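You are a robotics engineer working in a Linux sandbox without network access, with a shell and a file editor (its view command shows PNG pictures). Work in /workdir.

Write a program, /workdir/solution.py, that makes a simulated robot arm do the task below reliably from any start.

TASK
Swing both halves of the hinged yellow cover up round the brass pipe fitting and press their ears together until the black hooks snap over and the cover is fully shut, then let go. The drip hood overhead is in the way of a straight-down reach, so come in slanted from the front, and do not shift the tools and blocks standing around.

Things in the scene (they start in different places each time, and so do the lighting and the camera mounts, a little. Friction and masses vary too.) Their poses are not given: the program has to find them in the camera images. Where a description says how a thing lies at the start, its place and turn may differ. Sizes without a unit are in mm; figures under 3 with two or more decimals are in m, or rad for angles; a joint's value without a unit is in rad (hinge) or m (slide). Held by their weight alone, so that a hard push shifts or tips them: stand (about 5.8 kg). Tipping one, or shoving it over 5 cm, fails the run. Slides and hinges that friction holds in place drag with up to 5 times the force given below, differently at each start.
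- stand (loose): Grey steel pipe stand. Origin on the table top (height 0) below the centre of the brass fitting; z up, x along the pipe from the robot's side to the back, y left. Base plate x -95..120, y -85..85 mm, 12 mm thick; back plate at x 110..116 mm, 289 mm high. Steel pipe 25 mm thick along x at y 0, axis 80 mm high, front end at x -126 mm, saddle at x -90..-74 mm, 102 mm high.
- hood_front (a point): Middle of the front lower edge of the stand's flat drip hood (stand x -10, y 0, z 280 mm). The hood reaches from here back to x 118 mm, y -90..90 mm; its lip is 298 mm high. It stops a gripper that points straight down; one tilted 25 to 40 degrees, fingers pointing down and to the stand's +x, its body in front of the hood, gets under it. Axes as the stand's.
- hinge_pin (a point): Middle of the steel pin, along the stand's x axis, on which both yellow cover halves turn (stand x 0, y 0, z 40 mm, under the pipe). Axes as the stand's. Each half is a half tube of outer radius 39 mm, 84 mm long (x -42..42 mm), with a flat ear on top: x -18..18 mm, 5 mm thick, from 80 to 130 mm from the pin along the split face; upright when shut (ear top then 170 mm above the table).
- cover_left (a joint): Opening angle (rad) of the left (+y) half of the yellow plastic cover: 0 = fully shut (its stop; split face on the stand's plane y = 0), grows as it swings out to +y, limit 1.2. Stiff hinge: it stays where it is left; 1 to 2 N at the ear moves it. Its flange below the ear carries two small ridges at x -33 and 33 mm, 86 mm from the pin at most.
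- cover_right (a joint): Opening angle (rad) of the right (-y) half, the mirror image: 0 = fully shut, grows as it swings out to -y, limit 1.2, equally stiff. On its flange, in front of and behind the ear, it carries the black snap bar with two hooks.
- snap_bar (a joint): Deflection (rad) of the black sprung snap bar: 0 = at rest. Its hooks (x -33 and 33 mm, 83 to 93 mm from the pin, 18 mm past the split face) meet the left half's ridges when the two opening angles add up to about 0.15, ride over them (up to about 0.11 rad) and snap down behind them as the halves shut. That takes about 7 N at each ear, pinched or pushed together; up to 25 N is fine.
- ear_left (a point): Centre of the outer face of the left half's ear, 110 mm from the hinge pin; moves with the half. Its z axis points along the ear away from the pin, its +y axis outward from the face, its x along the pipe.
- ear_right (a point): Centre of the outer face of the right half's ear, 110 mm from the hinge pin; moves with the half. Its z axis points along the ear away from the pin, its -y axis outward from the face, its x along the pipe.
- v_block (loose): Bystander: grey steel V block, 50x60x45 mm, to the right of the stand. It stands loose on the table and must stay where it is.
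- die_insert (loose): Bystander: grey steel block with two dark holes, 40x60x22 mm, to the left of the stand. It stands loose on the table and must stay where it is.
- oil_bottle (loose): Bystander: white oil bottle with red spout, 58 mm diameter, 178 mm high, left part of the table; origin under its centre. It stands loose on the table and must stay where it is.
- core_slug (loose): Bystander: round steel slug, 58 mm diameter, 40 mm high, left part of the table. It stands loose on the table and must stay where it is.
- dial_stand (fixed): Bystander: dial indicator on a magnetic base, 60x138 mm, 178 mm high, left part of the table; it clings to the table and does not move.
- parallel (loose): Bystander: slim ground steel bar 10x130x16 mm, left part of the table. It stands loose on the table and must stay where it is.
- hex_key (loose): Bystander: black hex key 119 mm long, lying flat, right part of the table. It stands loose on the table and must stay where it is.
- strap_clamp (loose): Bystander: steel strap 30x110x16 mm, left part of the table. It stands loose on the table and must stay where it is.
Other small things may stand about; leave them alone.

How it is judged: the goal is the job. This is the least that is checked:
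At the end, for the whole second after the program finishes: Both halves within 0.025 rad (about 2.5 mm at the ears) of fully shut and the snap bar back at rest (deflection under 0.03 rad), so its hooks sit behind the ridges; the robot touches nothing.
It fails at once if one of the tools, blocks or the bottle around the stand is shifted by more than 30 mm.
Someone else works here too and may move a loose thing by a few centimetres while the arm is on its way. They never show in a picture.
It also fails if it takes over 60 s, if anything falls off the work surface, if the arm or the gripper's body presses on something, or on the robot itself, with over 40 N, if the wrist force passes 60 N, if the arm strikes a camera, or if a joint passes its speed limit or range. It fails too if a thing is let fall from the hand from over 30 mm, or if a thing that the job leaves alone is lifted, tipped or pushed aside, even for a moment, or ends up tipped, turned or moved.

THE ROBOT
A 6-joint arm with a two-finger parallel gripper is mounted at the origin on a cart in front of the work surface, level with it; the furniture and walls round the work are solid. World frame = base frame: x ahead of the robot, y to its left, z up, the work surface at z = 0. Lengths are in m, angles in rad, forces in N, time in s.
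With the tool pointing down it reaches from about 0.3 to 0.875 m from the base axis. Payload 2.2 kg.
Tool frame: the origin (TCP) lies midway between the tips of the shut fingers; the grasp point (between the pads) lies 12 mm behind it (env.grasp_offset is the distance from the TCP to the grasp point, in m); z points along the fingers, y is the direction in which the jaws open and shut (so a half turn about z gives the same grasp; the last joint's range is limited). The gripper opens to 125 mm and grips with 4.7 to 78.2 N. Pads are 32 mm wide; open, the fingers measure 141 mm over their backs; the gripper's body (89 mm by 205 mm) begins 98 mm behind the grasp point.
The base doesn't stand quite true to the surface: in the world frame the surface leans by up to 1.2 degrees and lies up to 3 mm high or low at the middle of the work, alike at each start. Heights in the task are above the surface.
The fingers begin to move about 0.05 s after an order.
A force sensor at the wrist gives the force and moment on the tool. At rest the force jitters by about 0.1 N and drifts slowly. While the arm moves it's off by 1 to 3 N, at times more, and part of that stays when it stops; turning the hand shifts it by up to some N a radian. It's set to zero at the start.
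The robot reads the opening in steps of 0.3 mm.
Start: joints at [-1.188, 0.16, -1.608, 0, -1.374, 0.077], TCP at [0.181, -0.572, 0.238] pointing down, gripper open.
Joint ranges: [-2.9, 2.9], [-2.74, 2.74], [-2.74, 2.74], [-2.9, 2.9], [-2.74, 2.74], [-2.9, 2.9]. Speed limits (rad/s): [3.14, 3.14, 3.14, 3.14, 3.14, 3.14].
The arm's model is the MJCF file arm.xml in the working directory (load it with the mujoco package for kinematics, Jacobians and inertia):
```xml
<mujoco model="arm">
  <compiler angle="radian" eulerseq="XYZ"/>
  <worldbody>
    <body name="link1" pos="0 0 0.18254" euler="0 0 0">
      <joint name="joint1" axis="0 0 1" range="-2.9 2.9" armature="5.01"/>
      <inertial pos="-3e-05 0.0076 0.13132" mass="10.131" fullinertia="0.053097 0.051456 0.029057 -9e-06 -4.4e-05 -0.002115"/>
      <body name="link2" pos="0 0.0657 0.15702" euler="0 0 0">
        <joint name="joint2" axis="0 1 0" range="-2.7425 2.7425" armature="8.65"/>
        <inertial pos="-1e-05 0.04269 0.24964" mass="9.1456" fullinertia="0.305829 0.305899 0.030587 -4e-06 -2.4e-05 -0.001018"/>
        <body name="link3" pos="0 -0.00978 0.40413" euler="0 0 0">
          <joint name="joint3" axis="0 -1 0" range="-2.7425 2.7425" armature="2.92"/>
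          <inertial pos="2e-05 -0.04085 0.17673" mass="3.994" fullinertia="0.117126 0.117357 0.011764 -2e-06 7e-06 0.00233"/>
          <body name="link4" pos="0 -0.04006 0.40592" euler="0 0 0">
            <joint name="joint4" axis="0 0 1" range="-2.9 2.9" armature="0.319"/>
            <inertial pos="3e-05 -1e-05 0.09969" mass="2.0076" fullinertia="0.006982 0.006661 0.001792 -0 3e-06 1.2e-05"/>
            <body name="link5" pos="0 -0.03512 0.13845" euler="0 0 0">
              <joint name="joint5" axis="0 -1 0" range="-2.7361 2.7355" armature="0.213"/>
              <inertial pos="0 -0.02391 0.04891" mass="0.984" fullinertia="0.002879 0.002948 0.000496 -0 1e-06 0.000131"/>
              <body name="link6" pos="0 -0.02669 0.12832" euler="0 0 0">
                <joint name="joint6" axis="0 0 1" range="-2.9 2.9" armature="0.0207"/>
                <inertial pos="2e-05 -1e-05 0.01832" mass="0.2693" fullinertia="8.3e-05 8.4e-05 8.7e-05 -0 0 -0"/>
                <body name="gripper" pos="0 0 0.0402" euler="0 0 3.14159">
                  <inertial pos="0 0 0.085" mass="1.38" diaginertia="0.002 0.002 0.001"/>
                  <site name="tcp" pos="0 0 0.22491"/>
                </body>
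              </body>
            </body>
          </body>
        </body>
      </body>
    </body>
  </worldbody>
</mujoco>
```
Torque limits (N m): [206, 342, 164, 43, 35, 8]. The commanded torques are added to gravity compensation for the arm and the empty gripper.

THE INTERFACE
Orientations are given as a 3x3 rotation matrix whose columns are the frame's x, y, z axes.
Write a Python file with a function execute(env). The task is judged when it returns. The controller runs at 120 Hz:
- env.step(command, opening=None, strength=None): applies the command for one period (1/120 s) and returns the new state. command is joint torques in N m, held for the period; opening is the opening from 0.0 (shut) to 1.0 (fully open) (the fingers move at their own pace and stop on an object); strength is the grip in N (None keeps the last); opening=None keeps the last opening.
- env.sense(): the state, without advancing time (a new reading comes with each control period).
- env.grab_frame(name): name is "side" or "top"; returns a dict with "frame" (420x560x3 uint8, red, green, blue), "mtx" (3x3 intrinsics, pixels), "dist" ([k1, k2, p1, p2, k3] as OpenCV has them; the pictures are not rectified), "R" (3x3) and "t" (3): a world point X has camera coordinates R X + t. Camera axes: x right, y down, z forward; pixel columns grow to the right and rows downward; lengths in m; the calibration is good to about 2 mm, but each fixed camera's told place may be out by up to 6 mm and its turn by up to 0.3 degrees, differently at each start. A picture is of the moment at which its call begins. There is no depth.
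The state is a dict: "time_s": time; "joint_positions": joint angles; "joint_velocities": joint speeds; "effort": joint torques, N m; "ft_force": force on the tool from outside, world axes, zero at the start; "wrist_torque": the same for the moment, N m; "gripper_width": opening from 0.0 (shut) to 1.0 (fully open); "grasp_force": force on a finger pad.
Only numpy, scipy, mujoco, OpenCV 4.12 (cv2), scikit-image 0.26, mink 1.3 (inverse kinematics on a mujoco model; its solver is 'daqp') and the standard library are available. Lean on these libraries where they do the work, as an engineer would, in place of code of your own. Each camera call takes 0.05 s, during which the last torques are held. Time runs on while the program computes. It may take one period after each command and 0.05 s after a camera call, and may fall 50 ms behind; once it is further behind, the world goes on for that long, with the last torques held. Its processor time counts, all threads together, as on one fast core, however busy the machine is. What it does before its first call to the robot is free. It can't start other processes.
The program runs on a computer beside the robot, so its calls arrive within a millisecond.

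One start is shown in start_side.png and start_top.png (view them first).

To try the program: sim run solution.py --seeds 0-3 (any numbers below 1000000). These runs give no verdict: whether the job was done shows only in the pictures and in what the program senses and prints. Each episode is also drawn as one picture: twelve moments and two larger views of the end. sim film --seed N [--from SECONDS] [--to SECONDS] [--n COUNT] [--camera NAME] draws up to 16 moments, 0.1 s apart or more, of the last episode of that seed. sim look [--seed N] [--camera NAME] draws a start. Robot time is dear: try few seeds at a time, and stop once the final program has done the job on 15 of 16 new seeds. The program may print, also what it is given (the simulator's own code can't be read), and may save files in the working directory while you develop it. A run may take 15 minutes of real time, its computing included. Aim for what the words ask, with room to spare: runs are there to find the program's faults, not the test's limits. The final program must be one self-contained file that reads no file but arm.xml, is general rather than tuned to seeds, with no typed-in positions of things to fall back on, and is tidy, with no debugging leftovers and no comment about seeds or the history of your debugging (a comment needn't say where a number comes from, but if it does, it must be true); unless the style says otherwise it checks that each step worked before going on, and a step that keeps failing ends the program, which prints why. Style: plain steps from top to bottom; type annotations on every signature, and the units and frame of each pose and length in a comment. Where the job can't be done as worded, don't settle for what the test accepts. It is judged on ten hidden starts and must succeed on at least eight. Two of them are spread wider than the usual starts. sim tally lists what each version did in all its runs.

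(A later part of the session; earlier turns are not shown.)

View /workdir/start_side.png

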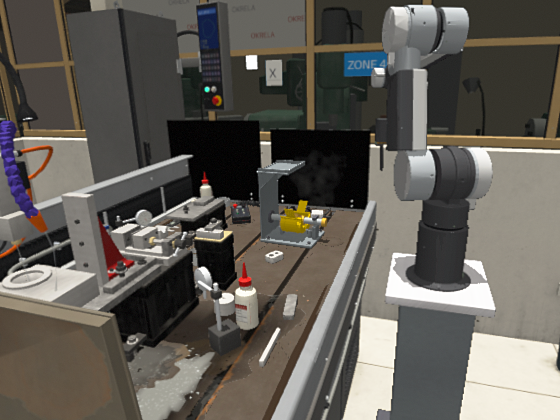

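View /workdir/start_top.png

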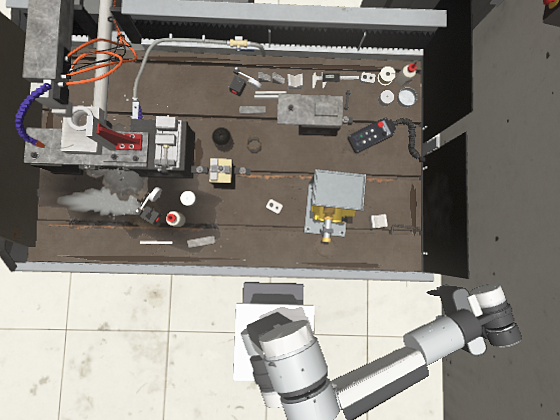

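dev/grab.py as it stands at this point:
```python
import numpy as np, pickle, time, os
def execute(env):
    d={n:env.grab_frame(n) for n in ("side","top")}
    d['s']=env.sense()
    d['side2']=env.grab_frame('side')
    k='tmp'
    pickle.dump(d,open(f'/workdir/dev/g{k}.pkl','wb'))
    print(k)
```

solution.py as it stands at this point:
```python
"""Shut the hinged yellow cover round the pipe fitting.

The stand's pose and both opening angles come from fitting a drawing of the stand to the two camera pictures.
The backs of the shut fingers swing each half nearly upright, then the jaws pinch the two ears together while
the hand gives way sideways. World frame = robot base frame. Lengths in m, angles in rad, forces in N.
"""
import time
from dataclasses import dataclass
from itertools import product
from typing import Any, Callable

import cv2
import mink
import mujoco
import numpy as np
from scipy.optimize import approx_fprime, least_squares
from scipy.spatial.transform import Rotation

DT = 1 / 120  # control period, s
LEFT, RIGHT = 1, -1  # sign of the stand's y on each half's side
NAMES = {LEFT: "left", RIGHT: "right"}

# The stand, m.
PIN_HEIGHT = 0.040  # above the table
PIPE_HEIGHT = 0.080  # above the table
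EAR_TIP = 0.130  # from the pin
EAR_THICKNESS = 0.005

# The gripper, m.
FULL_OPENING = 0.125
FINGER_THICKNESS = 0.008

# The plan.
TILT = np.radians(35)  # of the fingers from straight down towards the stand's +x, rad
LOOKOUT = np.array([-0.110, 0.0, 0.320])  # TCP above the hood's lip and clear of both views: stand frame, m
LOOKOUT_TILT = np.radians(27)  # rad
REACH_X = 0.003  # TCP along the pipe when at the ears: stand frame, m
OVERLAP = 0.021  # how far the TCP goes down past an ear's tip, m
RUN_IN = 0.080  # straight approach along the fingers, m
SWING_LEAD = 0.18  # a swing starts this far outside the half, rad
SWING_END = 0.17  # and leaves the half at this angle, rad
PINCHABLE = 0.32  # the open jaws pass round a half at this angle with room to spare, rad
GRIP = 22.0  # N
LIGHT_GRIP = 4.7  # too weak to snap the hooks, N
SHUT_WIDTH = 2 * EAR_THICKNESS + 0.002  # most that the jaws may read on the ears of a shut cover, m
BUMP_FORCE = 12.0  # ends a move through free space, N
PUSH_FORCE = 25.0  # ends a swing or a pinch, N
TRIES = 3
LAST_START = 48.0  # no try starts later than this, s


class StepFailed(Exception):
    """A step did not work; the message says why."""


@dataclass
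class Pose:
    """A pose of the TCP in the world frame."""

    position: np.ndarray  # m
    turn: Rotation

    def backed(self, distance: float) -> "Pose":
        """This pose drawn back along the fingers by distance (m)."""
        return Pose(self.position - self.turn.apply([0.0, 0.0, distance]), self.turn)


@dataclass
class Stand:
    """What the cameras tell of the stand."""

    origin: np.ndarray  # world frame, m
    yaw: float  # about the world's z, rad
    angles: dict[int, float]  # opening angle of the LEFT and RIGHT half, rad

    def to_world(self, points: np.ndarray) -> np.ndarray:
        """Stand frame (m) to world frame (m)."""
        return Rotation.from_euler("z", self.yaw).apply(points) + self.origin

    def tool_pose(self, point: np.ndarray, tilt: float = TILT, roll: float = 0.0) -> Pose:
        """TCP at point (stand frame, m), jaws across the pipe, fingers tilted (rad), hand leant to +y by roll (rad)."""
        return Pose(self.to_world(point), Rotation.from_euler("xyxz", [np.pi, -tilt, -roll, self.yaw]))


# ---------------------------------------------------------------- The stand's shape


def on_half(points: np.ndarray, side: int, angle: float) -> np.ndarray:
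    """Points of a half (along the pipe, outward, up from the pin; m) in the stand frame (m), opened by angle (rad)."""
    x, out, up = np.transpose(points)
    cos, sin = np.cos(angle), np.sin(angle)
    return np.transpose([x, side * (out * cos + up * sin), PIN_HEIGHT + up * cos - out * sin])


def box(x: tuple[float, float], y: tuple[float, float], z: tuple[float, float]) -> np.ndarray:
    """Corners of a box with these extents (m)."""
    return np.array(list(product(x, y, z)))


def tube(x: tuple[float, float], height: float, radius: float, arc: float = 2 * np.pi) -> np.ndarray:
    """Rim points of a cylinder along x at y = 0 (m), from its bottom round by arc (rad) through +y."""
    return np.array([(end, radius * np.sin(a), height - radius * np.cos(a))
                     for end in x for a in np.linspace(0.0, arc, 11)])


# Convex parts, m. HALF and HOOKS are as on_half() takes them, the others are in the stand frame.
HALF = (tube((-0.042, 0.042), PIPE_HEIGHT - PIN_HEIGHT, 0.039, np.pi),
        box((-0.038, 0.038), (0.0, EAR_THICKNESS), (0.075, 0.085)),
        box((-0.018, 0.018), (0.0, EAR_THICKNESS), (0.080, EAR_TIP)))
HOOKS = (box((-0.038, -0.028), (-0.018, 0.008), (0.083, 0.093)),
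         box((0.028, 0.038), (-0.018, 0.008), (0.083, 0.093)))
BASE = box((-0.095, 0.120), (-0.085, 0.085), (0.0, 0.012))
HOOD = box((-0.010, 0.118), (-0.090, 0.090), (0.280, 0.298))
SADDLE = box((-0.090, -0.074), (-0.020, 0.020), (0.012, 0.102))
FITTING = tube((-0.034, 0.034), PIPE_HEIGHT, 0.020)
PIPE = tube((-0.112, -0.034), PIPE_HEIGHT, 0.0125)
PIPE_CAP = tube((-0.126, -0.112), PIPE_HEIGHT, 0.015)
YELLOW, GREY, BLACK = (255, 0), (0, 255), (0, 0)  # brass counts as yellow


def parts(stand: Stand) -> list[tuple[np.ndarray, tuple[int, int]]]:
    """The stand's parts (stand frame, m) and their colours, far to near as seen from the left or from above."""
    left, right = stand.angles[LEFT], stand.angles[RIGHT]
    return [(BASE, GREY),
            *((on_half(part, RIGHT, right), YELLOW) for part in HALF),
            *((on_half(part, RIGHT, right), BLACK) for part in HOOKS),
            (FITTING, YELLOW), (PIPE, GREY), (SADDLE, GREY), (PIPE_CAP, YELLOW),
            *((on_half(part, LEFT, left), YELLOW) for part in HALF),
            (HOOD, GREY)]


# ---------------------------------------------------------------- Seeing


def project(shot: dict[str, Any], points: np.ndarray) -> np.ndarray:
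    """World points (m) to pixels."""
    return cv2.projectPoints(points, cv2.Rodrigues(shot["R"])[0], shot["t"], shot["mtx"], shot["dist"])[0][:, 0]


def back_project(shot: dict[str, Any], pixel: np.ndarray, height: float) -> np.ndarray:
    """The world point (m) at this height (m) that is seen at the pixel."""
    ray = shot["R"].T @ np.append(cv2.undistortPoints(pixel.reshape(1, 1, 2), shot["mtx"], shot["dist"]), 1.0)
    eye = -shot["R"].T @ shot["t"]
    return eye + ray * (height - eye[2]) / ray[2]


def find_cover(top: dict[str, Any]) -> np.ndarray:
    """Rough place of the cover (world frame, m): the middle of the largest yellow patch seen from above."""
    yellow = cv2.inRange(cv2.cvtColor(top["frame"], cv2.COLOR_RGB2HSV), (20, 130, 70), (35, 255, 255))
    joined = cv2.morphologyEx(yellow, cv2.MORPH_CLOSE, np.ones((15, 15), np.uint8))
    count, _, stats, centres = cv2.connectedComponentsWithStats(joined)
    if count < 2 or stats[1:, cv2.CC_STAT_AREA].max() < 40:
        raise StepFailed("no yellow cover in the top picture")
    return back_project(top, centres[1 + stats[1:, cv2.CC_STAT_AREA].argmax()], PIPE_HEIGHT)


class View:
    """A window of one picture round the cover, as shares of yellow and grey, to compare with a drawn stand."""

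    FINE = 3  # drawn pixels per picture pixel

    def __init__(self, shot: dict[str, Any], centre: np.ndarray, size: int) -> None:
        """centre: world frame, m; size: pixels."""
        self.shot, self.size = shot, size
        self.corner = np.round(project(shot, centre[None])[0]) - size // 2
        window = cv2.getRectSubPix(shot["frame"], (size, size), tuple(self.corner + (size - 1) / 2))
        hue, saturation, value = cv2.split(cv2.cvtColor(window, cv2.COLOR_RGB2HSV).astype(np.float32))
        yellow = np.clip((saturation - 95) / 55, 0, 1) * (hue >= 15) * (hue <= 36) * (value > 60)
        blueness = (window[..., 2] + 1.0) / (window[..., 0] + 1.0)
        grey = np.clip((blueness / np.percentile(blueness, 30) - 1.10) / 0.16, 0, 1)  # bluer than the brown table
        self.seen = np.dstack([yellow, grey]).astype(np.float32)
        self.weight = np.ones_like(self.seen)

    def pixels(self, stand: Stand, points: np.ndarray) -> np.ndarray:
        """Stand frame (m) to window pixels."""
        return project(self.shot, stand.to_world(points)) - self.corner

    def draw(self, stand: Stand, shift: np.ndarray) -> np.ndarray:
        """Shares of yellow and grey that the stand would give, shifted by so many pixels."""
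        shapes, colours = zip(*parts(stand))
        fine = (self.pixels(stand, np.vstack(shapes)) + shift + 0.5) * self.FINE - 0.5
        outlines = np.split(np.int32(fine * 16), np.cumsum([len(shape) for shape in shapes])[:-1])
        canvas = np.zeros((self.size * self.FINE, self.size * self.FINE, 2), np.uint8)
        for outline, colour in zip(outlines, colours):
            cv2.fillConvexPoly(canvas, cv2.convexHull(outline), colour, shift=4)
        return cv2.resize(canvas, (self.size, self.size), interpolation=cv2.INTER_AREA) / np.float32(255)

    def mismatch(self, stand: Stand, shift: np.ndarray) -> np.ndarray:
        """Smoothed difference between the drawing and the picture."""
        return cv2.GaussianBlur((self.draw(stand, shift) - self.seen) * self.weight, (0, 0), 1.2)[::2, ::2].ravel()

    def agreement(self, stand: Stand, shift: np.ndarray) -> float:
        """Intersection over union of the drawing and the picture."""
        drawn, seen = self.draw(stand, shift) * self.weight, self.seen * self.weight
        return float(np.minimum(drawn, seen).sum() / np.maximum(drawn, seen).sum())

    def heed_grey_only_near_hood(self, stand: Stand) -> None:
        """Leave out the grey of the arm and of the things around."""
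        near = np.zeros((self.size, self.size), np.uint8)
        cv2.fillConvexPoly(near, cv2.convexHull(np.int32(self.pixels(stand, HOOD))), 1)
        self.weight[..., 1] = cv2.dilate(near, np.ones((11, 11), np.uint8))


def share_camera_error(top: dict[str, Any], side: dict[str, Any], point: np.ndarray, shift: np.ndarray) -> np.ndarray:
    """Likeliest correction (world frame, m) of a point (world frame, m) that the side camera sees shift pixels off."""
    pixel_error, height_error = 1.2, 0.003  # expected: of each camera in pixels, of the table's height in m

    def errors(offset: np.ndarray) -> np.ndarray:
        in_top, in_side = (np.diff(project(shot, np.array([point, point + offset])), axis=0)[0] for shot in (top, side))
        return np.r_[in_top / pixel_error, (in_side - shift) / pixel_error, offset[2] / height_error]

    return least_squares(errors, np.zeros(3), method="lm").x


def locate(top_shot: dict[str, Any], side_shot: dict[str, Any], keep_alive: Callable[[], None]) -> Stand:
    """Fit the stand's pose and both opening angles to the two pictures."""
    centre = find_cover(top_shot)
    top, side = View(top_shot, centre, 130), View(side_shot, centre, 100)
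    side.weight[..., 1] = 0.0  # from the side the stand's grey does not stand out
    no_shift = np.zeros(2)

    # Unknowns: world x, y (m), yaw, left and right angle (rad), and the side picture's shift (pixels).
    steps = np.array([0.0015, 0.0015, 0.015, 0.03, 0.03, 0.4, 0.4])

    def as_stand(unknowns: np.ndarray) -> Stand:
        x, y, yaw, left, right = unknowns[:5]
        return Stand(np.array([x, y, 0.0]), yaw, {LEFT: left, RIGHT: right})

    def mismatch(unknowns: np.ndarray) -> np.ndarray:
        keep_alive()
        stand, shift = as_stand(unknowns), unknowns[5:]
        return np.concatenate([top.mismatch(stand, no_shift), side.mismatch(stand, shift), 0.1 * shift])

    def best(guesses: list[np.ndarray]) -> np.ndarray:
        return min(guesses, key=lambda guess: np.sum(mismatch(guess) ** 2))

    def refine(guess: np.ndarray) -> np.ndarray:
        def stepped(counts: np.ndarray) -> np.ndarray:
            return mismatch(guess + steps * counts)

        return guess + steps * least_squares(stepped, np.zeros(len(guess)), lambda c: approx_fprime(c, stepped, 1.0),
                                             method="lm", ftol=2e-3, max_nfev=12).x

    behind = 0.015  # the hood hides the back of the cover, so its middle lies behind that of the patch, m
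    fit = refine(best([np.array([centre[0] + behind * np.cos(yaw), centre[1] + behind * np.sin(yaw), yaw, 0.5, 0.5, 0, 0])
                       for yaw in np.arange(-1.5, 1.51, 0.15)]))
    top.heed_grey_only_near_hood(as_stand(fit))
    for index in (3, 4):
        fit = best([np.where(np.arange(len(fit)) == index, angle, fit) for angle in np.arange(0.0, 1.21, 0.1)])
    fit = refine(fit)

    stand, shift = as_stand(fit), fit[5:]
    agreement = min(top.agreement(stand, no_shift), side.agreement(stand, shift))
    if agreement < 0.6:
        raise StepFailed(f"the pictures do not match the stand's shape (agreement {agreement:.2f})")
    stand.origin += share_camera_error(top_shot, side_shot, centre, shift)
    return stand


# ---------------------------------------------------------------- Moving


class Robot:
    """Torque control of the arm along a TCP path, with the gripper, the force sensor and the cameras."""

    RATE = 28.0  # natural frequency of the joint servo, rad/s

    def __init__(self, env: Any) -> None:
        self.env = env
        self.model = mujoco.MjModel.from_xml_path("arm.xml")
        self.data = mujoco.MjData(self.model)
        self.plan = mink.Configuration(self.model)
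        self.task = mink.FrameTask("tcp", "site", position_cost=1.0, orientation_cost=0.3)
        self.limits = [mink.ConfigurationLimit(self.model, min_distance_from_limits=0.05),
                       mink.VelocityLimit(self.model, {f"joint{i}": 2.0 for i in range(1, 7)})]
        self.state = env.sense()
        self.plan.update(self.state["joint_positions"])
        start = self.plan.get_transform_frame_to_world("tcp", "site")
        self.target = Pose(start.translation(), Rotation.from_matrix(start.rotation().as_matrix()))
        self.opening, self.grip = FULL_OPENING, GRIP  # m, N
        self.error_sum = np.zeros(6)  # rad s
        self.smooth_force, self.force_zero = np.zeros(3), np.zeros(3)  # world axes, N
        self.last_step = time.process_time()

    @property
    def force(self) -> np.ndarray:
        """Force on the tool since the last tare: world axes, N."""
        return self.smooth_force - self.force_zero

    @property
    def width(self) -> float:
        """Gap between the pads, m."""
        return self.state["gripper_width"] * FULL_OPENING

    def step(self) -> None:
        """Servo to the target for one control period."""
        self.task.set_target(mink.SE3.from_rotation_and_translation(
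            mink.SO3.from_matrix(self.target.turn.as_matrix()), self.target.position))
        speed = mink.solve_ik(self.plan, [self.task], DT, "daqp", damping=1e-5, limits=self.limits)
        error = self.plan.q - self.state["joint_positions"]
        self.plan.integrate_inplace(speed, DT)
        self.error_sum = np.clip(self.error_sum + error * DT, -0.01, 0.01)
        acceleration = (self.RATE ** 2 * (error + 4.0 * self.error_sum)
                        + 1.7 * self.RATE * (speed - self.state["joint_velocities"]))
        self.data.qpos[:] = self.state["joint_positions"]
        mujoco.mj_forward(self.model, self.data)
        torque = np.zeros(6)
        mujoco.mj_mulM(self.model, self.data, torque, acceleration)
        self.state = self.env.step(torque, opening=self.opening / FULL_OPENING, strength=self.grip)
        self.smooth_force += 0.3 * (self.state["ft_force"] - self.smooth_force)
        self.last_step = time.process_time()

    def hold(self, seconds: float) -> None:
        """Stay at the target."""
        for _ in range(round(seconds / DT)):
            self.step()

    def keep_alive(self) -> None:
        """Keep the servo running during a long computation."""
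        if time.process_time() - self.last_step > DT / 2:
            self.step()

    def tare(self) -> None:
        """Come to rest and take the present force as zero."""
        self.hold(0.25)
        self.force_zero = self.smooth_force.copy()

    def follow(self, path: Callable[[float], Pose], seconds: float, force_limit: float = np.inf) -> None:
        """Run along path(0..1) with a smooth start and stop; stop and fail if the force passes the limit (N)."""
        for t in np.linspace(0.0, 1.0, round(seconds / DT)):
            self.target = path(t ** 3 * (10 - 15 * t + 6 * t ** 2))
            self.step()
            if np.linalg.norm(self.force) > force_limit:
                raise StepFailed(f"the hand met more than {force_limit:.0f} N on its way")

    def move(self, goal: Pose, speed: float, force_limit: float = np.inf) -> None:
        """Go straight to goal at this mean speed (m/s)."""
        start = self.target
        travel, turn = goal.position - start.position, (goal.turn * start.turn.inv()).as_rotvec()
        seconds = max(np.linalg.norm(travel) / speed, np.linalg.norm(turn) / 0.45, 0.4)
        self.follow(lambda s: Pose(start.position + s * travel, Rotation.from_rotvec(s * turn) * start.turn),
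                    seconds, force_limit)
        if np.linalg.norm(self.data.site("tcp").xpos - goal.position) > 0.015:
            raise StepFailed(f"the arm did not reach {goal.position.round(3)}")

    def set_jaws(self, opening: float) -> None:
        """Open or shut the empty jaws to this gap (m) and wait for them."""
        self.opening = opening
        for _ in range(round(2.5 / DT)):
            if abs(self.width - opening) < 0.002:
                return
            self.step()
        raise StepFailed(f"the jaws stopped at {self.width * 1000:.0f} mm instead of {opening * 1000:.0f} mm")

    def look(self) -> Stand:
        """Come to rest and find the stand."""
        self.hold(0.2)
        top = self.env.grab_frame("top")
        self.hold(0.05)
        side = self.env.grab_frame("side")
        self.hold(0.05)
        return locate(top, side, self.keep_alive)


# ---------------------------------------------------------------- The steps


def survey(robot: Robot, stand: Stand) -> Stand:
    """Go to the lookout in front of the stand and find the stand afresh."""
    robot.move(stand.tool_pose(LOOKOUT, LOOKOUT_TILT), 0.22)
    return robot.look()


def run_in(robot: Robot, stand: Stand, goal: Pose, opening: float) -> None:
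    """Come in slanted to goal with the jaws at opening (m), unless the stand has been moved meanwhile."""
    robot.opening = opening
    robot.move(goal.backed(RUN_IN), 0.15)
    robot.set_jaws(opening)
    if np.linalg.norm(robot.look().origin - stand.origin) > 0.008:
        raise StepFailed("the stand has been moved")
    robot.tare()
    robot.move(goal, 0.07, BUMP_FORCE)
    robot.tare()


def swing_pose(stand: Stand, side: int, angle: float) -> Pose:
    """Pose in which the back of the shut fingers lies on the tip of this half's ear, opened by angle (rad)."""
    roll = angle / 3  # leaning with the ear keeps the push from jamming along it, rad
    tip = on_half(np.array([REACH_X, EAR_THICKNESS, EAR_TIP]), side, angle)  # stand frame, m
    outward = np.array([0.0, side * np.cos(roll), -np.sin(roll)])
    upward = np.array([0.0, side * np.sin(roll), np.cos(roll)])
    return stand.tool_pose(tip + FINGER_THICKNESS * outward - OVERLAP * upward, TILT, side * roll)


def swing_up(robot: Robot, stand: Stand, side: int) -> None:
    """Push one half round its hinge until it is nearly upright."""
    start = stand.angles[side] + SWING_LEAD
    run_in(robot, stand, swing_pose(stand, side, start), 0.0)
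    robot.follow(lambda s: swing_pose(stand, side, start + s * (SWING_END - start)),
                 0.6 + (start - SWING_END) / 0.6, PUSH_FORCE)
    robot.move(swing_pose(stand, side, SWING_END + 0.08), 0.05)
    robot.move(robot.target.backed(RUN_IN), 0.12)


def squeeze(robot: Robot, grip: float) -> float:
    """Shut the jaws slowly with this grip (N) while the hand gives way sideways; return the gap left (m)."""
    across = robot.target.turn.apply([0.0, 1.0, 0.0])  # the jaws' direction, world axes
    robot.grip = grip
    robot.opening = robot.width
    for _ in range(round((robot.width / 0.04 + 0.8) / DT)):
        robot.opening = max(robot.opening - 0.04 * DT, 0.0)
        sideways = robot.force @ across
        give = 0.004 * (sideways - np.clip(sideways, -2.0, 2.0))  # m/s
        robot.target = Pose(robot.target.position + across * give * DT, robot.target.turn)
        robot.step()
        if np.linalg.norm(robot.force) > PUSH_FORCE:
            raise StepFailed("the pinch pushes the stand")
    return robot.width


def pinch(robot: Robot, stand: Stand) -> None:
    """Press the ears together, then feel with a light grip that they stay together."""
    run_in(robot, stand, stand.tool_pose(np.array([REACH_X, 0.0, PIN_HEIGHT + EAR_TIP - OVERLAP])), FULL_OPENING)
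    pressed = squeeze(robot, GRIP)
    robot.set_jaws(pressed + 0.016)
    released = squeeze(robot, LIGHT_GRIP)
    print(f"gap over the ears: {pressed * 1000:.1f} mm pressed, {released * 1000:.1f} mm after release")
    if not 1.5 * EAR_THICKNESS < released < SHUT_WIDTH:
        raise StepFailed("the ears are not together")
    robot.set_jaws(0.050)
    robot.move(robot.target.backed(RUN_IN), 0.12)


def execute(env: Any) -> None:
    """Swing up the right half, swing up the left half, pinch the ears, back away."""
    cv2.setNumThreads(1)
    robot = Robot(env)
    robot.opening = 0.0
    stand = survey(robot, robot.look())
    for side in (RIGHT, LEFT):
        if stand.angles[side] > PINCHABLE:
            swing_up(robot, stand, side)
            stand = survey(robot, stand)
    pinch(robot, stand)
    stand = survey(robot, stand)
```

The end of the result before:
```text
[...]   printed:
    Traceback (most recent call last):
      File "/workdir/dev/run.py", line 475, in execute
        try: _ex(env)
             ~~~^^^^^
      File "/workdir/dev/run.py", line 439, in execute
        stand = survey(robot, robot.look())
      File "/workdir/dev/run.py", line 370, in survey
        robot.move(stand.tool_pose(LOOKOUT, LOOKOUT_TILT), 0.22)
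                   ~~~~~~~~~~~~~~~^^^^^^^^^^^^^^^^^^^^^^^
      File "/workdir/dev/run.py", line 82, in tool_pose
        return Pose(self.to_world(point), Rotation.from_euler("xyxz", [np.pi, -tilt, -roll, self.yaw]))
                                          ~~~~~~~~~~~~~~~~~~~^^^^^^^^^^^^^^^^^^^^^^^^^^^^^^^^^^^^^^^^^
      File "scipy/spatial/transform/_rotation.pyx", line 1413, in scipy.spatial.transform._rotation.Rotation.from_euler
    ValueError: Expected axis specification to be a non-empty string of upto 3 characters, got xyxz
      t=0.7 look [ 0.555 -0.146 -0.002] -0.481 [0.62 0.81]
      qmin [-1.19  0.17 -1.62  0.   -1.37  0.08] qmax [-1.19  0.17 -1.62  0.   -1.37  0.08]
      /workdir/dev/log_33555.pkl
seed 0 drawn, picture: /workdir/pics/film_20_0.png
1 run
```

```bash
cd /workdir; python - <<'E'
s=open('solution.py').read()
s=s.replace('''        return Pose(self.to_world(point), Rotation.from_euler("xyxz", [np.pi, -tilt, -roll, self.yaw]))''','''        turn = Rotation.from_euler("ZXY", [self.yaw, -roll, -tilt]) * Rotation.from_euler("x", np.pi)
        return Pose(self.to_world(point), turn)''')
open('solution.py','w').write(s)
E
cat > dev/fake.py <<'E'
import sys,pickle,mujoco,numpy as np
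sys.path.insert(0,'.'); import solution as S
class Env:
    def __init__(s,k):
        s.m=mujoco.MjModel.from_xml_path('arm.xml'); s.m.opt.gravity[:]=0; s.m.opt.timestep=1/480; s.d=mujoco.MjData(s.m)
        s.d.qpos[:]=[-1.188,0.16,-1.608,0,-1.374,0.077]; s.g=pickle.load(open(f'dev/g{k}.pkl','rb')); s.w=1; s.L=[]
    def sense(s): return dict(time_s=s.d.time,joint_positions=s.d.qpos.copy(),joint_velocities=s.d.qvel.copy(),ft_force=np.zeros(3),gripper_width=s.w,grasp_force=0)
    def step(s,t,opening=None,strength=None):
        s.d.qfrc_applied[:]=t; mujoco.mj_step(s.m,s.d,4); s.w+=np.clip(opening-s.w,-.01,.01); s.L.append(np.r_[s.d.qpos,s.d.qvel]); return s.sense()
    def grab_frame(s,n): return s.g[n]
for k in (0,1,3,4,7):
    e=Env(k)
    try: S.execute(e)
    except S.StepFailed as x: print(x)
    L=np.array(e.L); print(k,round(e.d.time,1),L[:,:6].min(0).round(2),L[:,:6].max(0).round(2),abs(L[:,6:]).max(0).round(2))
E
python dev/fake.py
```

```text
gap over the ears: 0.0 mm pressed, 0.0 mm after release
the ears are not together
0 27.7 [-1.19 -0.72 -2.47 -0.93 -1.37 -0.73] [ 0.43  0.16 -1.61  0.83 -0.43  1.38] [1.15 0.86 0.74 1.38 1.51 1.74]
gap over the ears: 0.0 mm pressed, 0.0 mm after release
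the ears are not together
1 27.1 [-1.19 -0.82 -2.54 -0.77 -1.37 -1.01] [ 0.62  0.16 -1.61  0.81 -0.52  0.93] [1.   0.84 0.78 1.06 1.32 1.4 ]
gap over the ears: 0.0 mm pressed, 0.0 mm after release
the ears are not together
3 28.0 [-1.19 -0.82 -2.59 -0.82 -1.37 -1.14] [ 0.33  0.16 -1.61  0.85 -0.51  0.89] [1.02 0.93 0.86 1.11 1.39 1.43]
gap over the ears: 0.0 mm pressed, 0.0 mm after release
the ears are not together
4 26.5 [-1.19 -0.95 -2.59 -0.91 -1.37 -0.26] [ 0.49  0.16 -1.61  0.38 -0.54  1.4 ] [1.29 1.02 0.79 1.04 1.45 1.39]
gap over the ears: 0.0 mm pressed, 0.0 mm after release
the ears are not together
7 28.1 [-1.19 -0.7  -2.45 -1.05 -1.37 -1.04] [ 0.51  0.16 -1.61  0.9  -0.47  1.28] [0.96 0.82 0.69 1.14 1.34 1.46]
```

```bash
cd /workdir; python dev/mk.py; sim run dev/run.py --seeds 0-0
```

```text
seed 0: ran (31.51 s)
  peaks (forces smoothed over 0.04 s; joint_speed as a share of its limit): {'wrist_N': 15.67, 'joint_speed': 0.56}
  printed:
      t=0.6 look [ 0.555 -0.146 -0.002] -0.481 [0.62 0.81]
      t=3.8 look [ 0.555 -0.146 -0.002] -0.479 [0.62 0.81]
      t=6.0 look [ 0.555  -0.1458 -0.002 ] -0.481 [0.62 0.81]
      t=7.3 guarded(12) Fmax 1.5 err 0.2
      t=9.6 guarded(25) Fmax 5.4 err 0.5
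      t=11.9 look [ 0.5551 -0.1452 -0.002 ] -0.487 [0.62 0.16]
      t=13.8 look [ 0.555  -0.1455 -0.0021] -0.482 [0.62 0.16]
      t=15.2 guarded(12) Fmax 1.5 err 0.1
      t=17.1 guarded(25) Fmax 8.7 err 0.1
      t=19.5 look [ 0.5558 -0.1453 -0.0022] -0.475 [0.13 0.18]
      t=20.9 look [ 0.5554 -0.145  -0.0021] -0.476 [0.13 0.17]
      t=22.3 guarded(12) Fmax 1.4 err 0.1
      t=26.5 squeeze Fmax 15.3 Fend [  8.9  -6.5 -10.5] grasp 21.9 shift -2.9
      t=28.1 squeeze Fmax 8.3 Fend [-2.9  0.4  7.8] grasp 4.7 shift -0.7
    gap over the ears: 9.7 mm pressed, 11.0 mm after release
      t=30.2 look [ 0.5554 -0.1454 -0.0023] -0.47 [-0.03 -0.  ]
      qmin [-1.19 -0.72 -2.47 -0.93 -1.37 -0.72] qmax [ 0.43  0.17 -1.62  0.82 -0.43  1.38]
      /workdir/dev/log_33555.pkl
seed 0 drawn, picture: /workdir/pics/film_21_0.png
1 run
```

View /workdir/pics/film_21_0.png

```bash
cd /workdir; python - <<'E'
import pickle,numpy as np
np.set_printoptions(suppress=True,linewidth=200,precision=1)
L,SH=pickle.load(open('dev/log_33555.pkl','rb'))
c,s=np.cos(-.476),np.sin(-.476);R=np.array([[c,-s,0],[s,c,0],[0,0,1]])
for r in L[(L[:,0]>23.5)&(L[:,0]<28.6)][::8]: print('%.2f'%r[0],r[19:22]@R,(r[13:16]-r[16:19])@R*1e3,'w %.1f g %.1f'%(r[22]*1e3,r[23]))
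E
sim film --seed 0 --from 7 --to 27 --n 6 --camera side
```

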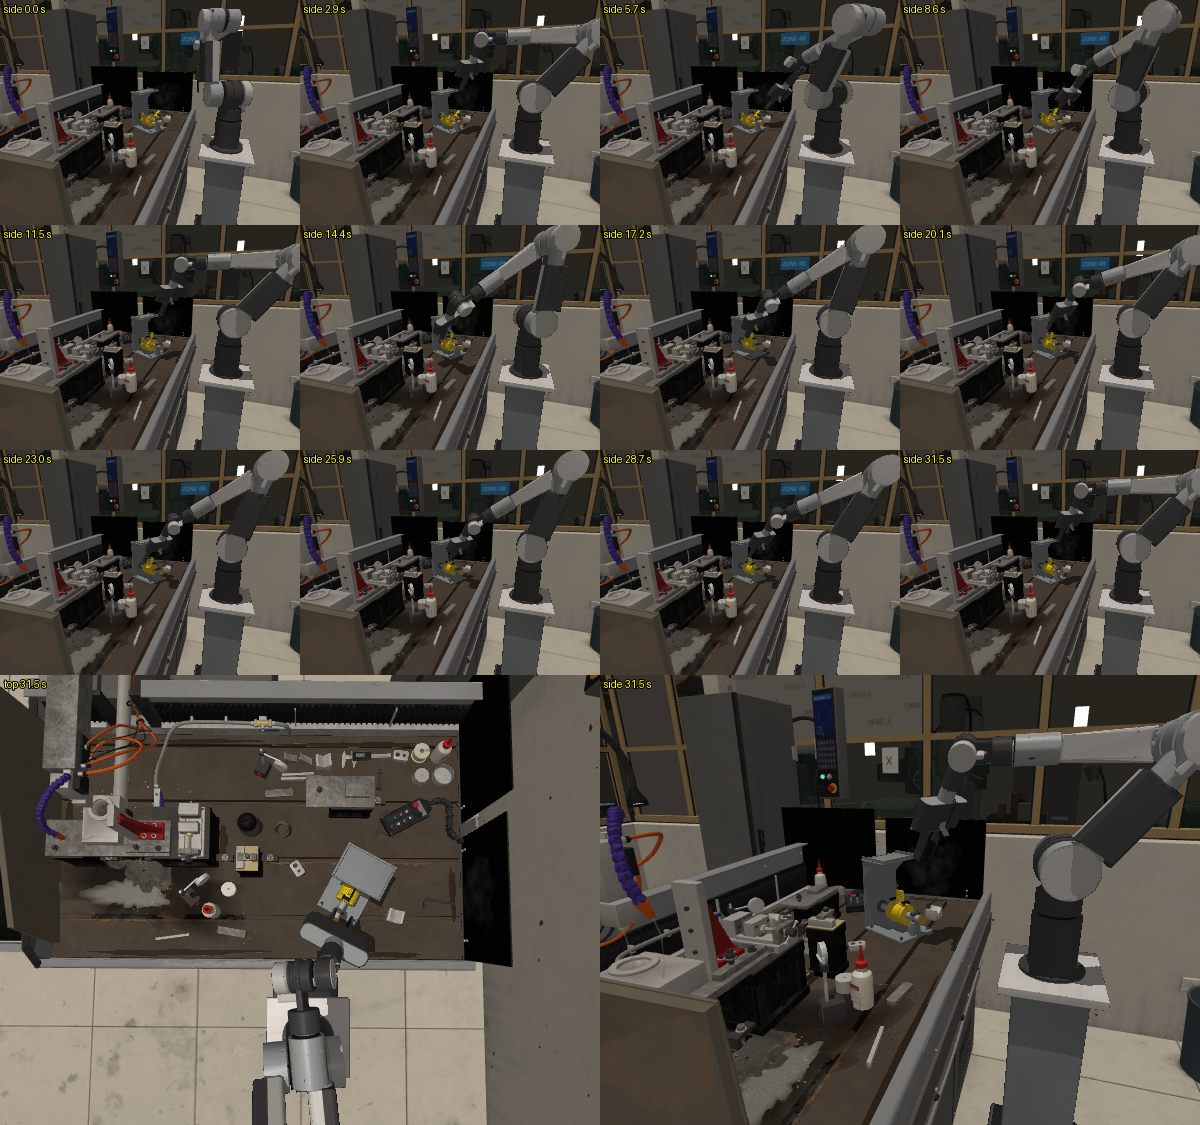

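```text
23.51 [-0.   0.   0.1] [ 0. -0.  0.] w 91.0 g 0.0
23.57 [-0.1 -0.   0.1] [ 0. -0.  0.] w 88.0 g 0.0
23.64 [-0.1 -0.1  0. ] [ 0. -0.  0.] w 85.4 g 0.0
23.71 [-0.1 -0.1  0. ] [ 0. -0.  0.] w 82.8 g 0.0
23.77 [-0.1 -0.   0. ] [ 0. -0.  0.] w 80.2 g 0.0
23.84 [-0.1 -0.1  0.1] [ 0. -0.  0.] w 77.7 g 0.0
23.91 [-0.1 -0.   0.1] [ 0. -0.  0.] w 74.7 g 0.0
23.98 [-0.1 -0.   0. ] [ 0. -0.  0.] w 72.1 g 0.0
24.04 [-0.1 -0.1  0. ] [ 0. -0.  0.] w 69.5 g 0.0
24.11 [-0.1 -0.   0.1] [ 0. -0.  0.] w 66.9 g 0.0
24.18 [-0.1 -0.   0.1] [ 0. -0.  0.] w 64.0 g 0.0
24.24 [-0.  -0.   0.1] [ 0. -0.  0.] w 61.4 g 0.0
24.31 [-0.  -0.1 -0. ] [ 0. -0. -0.] w 58.8 g 0.0
24.38 [-0.1 -0.1  0. ] [ 0. -0. -0.] w 56.2 g 0.0
24.44 [ 0.2 -1.1  0.3] [-0.  -0.1 -0. ] w 53.6 g 1.2
24.51 [-1.  -1.3  1.3] [ 0.  -0.1  0.1] w 51.0 g 3.3
24.57 [-3.  -0.7  3.4] [ 0.1 -0.1  0.3] w 48.1 g 3.6
24.64 [-5.1 -0.1  5.4] [0.2 0.1 0.5] w 45.5 g 3.7
24.71 [-5.8  0.1  6.2] [0.3 0.3 0.6] w 42.9 g 3.7
24.77 [-5.6  0.1  6.6] [0.5 0.3 0.7] w 40.3 g 3.7
24.84 [-5.1  0.3  6.8] [0.5 0.4 0.7] w 37.7 g 3.7
24.91 [-4.8  0.2  6.9] [0.6 0.4 0.8] w 34.8 g 3.6
24.98 [-4.5  0.2  6.9] [0.7 0.3 0.8] w 32.2 g 3.6
25.04 [-4.2  0.1  7. ] [0.8 0.3 0.9] w 29.6 g 3.6
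25.11 [-4.8  0.1  8.3] [0.8 0.4 0.9] w 27.0 g 7.4
25.18 [-6.4  0.1 11. ] [0.9 0.4 1.1] w 24.4 g 8.4
25.24 [-6.5 -0.2 12.6] [0.9 0.4 1.1] w 21.8 g 7.1
25.31 [-2.9 -0.4 10.8] [0.9 0.4 0.9] w 18.8 g 4.3
25.38 [ 1.1 -0.7  6.4] [0.5 0.2 0.3] w 16.2 g 2.4
25.44 [ 1.9 -4.1  4.7] [-0.3 -1.  -0.8] w 13.6 g 3.7
25.51 [ 2.5 -6.6  4.3] [-0.3 -1.3 -0.7] w 11.0 g 6.7
25.57 [ 3.5 -3.7  1.3] [-0.3 -0.8 -0.7] w 9.7 g 21.9
25.64 [ 5.7 -2.4 -1.3] [-0.3 -0.6 -0.7] w 9.7 g 21.9
25.71 [ 7.3 -2.4 -2.9] [-0.4 -0.5 -0.7] w 9.7 g 21.9
25.77 [ 8.6 -2.  -4.3] [-0.4 -0.4 -0.6] w 9.7 g 21.9
25.84 [ 9.6 -2.2 -5.5] [-0.4 -0.4 -0.6] w 9.7 g 21.9
25.91 [10.2 -2.3 -6.4] [-0.4 -0.3 -0.6] w 9.7 g 21.9
25.98 [10.4 -2.2 -7.2] [-0.4 -0.2 -0.6] w 9.7 g 21.9
26.04 [10.6 -2.1 -7.7] [-0.4 -0.2 -0.6] w 9.7 g 21.9
26.11 [10.7 -2.1 -7.9] [-0.4 -0.1 -0.6] w 9.7 g 21.9
26.18 [10.7 -2.  -8.5] [-0.4 -0.1 -0.6] w 9.7 g 21.9
26.24 [10.7 -2.1 -8.6] [-0.4 -0.1 -0.6] w 9.7 g 21.9
26.31 [11.  -2.1 -9.1] [-0.4 -0.1 -0.6] w 9.7 g 21.9
26.38 [11.3 -2.1 -9.4] [-0.4 -0.1 -0.6] w 9.7 g 21.9
26.44 [ 11.2  -2.  -10.2] [-0.4 -0.  -0.6] w 9.7 g 21.9
26.51 [ 10.8  -1.6 -10.7] [-0.4 -0.  -0.6] w 9.7 g 21.9
26.57 [ 2.6 -0.8 -4.1] [-0.5  0.2 -0.4] w 14.3 g 0.0
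26.64 [0.4 0.3 0.8] [0.8 1.  1.4] w 22.7 g 0.0
26.71 [-0.4 -0.3 -0.2] [0.1 0.3 0.5] w 25.0 g 0.0
26.77 [-0.3 -0.6 -0.6] [0.  0.3 0.4] w 23.4 g 0.0
26.84 [ 0.1 -0.3  0.5] [0.5 0.6 1. ] w 20.8 g 0.0
26.91 [-0.3 -0.4 -0.2] [0.1 0.3 0.4] w 18.2 g 0.0
26.98 [-0.3 -0.5 -0.1] [0.1 0.2 0.3] w 15.6 g 0.0
27.04 [ 0.1 -0.3  0.4] [0.3 0.4 0.5] w 12.7 g 0.0
27.11 [ 0.2 -0.5  0.2] [0.2 0.1 0.3] w 10.7 g 4.7
27.18 [ 0.2 -0.7  0.2] [0.2 0.1 0.3] w 10.7 g 4.7
27.24 [-0.2 -0.7  0.6] [0.2 0.1 0.3] w 10.7 g 4.7
27.31 [-0.4 -0.7  0.9] [0.2 0.1 0.3] w 10.7 g 4.7
27.38 [-0.6 -0.7  1.4] [0.2 0.1 0.3] w 10.7 g 4.7
27.44 [-0.6 -0.7  2. ] [0.2 0.1 0.3] w 10.7 g 4.7
27.51 [-0.6 -0.7  2.5] [0.2 0.1 0.3] w 10.7 g 4.7
27.57 [-0.6 -0.9  3. ] [0.2 0.1 0.3] w 10.7 g 4.7
27.64 [-1.2 -0.9  4. ] [0.2 0.1 0.3] w 10.7 g 4.7
27.71 [-1.6 -1.   4.9] [0.2 0.1 0.3] w 10.7 g 4.7
27.77 [-1.9 -1.   5.5] [0.2 0.1 0.3] w 10.7 g 4.7
27.84 [-2.1 -1.1  6.1] [0.2 0.1 0.2] w 10.7 g 4.7
27.91 [-2.2 -1.2  6.6] [0.2 0.1 0.3] w 10.7 g 4.7
27.98 [-2.6 -1.3  7.1] [0.2 0.1 0.2] w 10.7 g 4.7
28.04 [-2.7 -1.   7.7] [0.2 0.1 0.2] w 11.0 g 4.7
28.11 [-2.9 -1.   7.8] [0.2 0.1 0.2] w 11.0 g 4.7
28.18 [0.1 0.5 0.3] [-0.7 -0.1 -1.1] w 18.5 g 0.0
28.24 [-0.8 -0.7 -1.3] [-1.3 -0.6 -1.9] w 34.1 g 0.0
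28.31 [0.1 0.2 0.6] [-0.4  0.  -0.7] w 46.1 g 0.0
28.38 [-0.1 -0.   0.1] [-0.9 -0.4 -1.4] w 49.1 g 0.0
28.44 [ 0.1 -0.5 -1.5] [ 0.1 -0.5 -2. ] w 49.7 g 0.0
28.51 [ 0.9 -1.2 -1.8] [ 2.2 -0.1 -1. ] w 50.0 g 0.0
28.57 [ 1.7 -0.1 -0.9] [ 3.1  0.5 -0.1] w 50.0 g 0.0
picture: /workdir/pics/part_1_0.png
```

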